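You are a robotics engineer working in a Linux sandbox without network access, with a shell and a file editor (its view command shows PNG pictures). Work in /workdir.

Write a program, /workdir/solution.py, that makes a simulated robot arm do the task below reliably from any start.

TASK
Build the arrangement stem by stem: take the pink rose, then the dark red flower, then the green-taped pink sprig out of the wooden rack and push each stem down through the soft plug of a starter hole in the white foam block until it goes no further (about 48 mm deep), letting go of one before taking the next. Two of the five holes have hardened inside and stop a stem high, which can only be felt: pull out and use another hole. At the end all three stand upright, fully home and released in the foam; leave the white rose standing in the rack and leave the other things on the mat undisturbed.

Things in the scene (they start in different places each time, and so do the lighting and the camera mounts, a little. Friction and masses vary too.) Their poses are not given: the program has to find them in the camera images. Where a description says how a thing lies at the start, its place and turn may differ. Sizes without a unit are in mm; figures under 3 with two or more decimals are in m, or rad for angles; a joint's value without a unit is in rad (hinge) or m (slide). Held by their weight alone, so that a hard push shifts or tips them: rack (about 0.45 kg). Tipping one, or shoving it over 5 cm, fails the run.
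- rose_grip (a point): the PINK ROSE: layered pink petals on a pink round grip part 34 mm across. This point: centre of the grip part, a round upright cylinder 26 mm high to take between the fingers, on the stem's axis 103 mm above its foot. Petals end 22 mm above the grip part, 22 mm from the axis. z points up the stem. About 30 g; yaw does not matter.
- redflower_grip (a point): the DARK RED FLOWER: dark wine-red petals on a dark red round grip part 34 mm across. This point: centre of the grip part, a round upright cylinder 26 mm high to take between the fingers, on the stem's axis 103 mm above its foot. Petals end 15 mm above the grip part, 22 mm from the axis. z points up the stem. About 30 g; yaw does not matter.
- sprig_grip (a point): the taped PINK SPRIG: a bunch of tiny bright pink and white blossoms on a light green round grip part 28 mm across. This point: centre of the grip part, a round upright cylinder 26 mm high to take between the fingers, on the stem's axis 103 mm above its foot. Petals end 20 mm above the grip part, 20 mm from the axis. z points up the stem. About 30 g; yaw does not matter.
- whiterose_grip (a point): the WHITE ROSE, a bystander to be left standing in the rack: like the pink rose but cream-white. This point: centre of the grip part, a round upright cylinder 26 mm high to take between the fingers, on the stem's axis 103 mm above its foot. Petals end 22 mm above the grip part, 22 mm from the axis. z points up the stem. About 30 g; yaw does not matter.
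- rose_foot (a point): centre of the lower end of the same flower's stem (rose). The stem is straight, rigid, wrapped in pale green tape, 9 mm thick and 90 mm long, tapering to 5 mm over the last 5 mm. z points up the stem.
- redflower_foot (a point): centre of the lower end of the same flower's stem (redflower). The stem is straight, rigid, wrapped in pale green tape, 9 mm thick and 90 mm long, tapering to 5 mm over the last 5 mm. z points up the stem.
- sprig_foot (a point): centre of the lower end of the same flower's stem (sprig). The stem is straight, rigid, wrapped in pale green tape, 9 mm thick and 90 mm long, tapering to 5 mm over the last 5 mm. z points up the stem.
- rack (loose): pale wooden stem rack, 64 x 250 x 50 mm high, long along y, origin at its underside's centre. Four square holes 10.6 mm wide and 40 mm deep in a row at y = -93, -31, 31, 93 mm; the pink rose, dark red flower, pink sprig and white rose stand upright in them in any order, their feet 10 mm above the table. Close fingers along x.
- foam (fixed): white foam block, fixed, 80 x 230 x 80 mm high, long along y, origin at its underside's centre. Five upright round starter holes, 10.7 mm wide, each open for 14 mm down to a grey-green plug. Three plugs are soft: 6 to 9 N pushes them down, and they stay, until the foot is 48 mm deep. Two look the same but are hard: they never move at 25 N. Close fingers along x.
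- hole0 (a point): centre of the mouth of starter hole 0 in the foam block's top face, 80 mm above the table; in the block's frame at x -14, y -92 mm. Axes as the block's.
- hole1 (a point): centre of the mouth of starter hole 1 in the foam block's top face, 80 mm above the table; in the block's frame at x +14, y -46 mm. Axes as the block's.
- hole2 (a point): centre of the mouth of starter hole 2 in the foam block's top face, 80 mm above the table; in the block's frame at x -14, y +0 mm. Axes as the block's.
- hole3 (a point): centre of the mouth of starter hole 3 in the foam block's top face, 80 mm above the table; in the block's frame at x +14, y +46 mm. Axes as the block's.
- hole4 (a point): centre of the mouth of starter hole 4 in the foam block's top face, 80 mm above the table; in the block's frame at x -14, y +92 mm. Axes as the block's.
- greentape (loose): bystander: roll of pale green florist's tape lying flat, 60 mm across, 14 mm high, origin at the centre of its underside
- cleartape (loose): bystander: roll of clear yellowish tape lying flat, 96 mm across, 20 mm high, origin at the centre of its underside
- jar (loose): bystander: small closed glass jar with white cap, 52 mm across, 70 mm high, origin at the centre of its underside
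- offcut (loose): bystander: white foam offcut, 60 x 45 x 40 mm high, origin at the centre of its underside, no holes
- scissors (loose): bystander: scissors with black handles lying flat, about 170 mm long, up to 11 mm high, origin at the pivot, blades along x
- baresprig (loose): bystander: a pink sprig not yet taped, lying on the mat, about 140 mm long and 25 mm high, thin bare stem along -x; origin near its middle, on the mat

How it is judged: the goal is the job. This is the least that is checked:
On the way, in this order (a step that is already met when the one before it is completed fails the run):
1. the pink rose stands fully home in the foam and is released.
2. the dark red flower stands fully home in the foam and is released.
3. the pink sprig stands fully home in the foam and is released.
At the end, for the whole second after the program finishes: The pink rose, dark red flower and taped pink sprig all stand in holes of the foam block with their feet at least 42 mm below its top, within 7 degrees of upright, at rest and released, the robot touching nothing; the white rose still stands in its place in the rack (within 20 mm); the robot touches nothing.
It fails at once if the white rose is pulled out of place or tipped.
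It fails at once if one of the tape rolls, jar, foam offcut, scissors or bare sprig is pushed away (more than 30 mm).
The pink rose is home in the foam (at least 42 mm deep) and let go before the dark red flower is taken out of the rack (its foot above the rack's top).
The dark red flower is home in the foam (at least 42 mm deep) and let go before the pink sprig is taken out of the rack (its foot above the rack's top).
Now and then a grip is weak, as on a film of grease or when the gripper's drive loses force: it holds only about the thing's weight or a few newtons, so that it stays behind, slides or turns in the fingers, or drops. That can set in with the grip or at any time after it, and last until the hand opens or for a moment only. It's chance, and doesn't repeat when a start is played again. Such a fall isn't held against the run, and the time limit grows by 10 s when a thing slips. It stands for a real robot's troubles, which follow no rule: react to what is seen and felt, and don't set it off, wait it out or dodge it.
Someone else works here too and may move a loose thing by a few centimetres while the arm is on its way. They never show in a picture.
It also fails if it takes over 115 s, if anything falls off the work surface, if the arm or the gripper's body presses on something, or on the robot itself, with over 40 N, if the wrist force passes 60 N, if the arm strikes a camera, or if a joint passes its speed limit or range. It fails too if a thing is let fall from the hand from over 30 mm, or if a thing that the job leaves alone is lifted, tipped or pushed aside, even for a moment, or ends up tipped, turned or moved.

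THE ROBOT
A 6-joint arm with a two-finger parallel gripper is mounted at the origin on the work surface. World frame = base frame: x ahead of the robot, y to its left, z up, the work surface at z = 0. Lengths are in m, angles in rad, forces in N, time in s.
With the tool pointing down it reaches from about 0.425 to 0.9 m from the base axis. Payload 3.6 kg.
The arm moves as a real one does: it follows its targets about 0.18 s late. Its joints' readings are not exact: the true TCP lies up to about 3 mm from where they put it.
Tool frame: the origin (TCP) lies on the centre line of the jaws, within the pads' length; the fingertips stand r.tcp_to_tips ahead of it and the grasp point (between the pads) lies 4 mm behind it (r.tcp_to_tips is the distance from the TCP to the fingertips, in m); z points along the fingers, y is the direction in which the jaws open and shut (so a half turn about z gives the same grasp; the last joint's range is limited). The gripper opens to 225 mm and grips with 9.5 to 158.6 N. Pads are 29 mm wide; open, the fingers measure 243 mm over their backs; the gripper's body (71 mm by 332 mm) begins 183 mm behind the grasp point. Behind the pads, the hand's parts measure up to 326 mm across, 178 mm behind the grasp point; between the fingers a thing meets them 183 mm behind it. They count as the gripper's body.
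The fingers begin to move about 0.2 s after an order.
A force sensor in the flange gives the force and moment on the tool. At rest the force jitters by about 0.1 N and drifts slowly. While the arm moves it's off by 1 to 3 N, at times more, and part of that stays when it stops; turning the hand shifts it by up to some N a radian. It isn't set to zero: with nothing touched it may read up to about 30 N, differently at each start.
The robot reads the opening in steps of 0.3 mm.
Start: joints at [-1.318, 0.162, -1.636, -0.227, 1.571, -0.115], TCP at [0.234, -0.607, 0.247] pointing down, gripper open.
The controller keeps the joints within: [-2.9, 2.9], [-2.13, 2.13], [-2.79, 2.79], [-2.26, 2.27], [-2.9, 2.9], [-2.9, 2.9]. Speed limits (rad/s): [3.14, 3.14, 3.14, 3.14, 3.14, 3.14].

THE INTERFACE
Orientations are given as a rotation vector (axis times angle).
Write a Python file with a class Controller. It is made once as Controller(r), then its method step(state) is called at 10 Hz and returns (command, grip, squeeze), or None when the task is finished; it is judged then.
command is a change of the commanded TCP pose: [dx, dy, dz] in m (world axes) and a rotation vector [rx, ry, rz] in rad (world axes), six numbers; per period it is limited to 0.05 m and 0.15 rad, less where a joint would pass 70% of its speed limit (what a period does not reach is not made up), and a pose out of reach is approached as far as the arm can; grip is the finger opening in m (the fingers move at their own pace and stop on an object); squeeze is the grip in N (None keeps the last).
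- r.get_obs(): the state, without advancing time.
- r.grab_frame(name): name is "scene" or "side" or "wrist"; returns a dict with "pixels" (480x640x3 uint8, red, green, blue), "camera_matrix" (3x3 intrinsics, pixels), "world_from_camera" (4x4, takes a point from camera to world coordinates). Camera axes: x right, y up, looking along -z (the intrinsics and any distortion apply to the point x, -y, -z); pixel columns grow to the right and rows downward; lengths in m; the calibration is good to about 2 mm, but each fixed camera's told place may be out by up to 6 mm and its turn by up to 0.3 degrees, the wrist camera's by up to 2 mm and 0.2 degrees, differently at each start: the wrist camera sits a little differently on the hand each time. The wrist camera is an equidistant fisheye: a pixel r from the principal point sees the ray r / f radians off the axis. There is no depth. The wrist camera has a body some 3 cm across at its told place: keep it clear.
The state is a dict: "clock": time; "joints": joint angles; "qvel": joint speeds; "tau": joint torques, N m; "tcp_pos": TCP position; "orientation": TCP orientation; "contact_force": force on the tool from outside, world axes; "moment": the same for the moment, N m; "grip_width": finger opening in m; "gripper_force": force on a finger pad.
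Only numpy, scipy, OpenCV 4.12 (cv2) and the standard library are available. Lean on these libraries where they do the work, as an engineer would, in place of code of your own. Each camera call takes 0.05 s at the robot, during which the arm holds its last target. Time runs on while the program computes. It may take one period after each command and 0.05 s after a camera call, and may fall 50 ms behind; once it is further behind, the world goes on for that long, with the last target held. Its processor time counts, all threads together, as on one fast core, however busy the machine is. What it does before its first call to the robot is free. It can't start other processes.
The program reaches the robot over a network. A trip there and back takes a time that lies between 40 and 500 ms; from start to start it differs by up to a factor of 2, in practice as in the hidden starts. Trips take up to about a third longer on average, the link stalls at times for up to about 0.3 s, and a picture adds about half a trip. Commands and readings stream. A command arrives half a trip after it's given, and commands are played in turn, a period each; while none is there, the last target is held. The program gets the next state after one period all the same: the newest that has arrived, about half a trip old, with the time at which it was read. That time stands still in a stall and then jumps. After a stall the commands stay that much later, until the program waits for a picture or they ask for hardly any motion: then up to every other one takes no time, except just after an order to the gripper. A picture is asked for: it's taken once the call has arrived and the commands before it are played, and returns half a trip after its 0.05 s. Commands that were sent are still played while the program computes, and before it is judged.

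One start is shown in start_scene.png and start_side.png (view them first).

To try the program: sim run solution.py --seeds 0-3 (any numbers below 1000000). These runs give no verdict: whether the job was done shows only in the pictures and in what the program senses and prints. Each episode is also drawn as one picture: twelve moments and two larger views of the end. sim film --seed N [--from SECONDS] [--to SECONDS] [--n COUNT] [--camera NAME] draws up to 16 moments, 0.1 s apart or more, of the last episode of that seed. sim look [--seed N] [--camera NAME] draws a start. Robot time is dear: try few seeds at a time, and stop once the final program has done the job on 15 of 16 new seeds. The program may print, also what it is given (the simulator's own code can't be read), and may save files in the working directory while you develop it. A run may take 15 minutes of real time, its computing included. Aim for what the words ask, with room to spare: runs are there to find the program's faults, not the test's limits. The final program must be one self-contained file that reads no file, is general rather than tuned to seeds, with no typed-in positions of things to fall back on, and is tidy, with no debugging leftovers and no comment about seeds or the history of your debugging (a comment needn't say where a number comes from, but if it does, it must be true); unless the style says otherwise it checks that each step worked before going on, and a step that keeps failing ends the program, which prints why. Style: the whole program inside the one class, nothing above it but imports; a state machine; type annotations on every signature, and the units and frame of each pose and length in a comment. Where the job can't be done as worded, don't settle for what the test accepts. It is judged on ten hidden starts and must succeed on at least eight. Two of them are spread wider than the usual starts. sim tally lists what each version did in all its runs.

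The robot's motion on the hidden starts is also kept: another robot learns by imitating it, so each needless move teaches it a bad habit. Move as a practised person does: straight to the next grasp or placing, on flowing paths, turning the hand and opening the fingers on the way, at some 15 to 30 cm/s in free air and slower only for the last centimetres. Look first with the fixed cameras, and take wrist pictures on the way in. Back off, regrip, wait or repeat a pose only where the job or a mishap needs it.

View /workdir/start_scene.png

View /workdir/start_side.png

```bash
cd /workdir; ls -la; sim --help; sim run --help; sim look --help; nproc; python3 -c "import numpy,scipy,cv2;print(numpy.__version__,scipy.__version__)"
```

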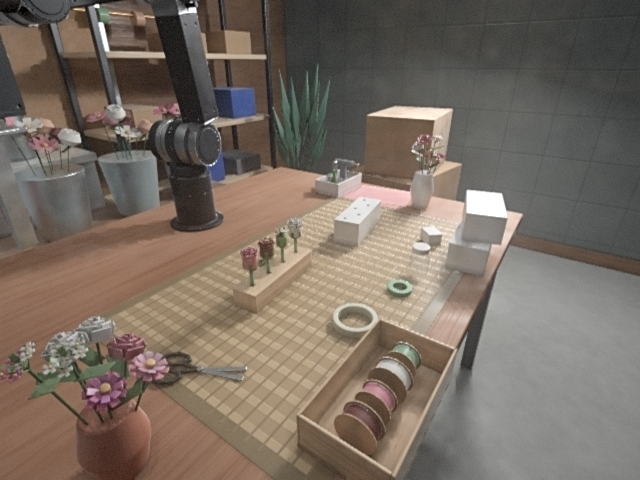

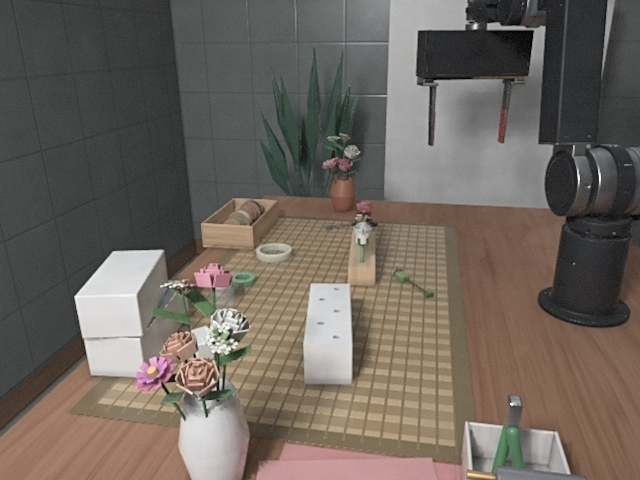

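```text
total 872
drwxr-xr-x  3 agent agent   4096 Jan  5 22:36 .
drwxr-xr-x 23 root  root    4096 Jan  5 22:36 ..
drwxr-xr-x  2 agent agent   4096 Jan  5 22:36 pics
-rw-r--r--  1 agent agent 450165 Jan  1  1970 start_scene.png
-rw-r--r--  1 agent agent 429996 Jan  1  1970 start_side.png
usage: sim [-h] {run,look,film,tally} ...

positional arguments:
  {run,look,film,tally}

options:
  -h, --help            show this help message and exit
usage: sim run [-h] [--seeds SEEDS] [--film] program

positional arguments:
  program

options:
  -h, --help     show this help message and exit
  --seeds SEEDS
  --film
usage: sim look [-h] [--seed SEED] [--camera CAMERA]

options:
  -h, --help       show this help message and exit
  --seed SEED
  --camera CAMERA
4
2.3.5 1.16.1
```

```bash
cd /workdir; for s in 1 2 3; do sim look --seed $s; done; sim look --seed 1 --camera wrist; ls -la pics; sim tally
```

```text
picture: /workdir/pics/look_1.png
picture: /workdir/pics/look_2.png
picture: /workdir/pics/look_3.png
picture: /workdir/pics/look_4.png
total 1804
drwxr-xr-x 2 agent agent   4096 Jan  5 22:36 .
drwxr-xr-x 3 agent agent   4096 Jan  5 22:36 ..
-rw-r--r-- 1 agent agent 454630 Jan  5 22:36 look_1.png
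-rw-r--r-- 1 agent agent 461097 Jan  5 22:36 look_2.png
-rw-r--r-- 1 agent agent 465316 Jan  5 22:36 look_3.png
-rw-r--r-- 1 agent agent 452479 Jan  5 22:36 look_4.png
no runs yet
```

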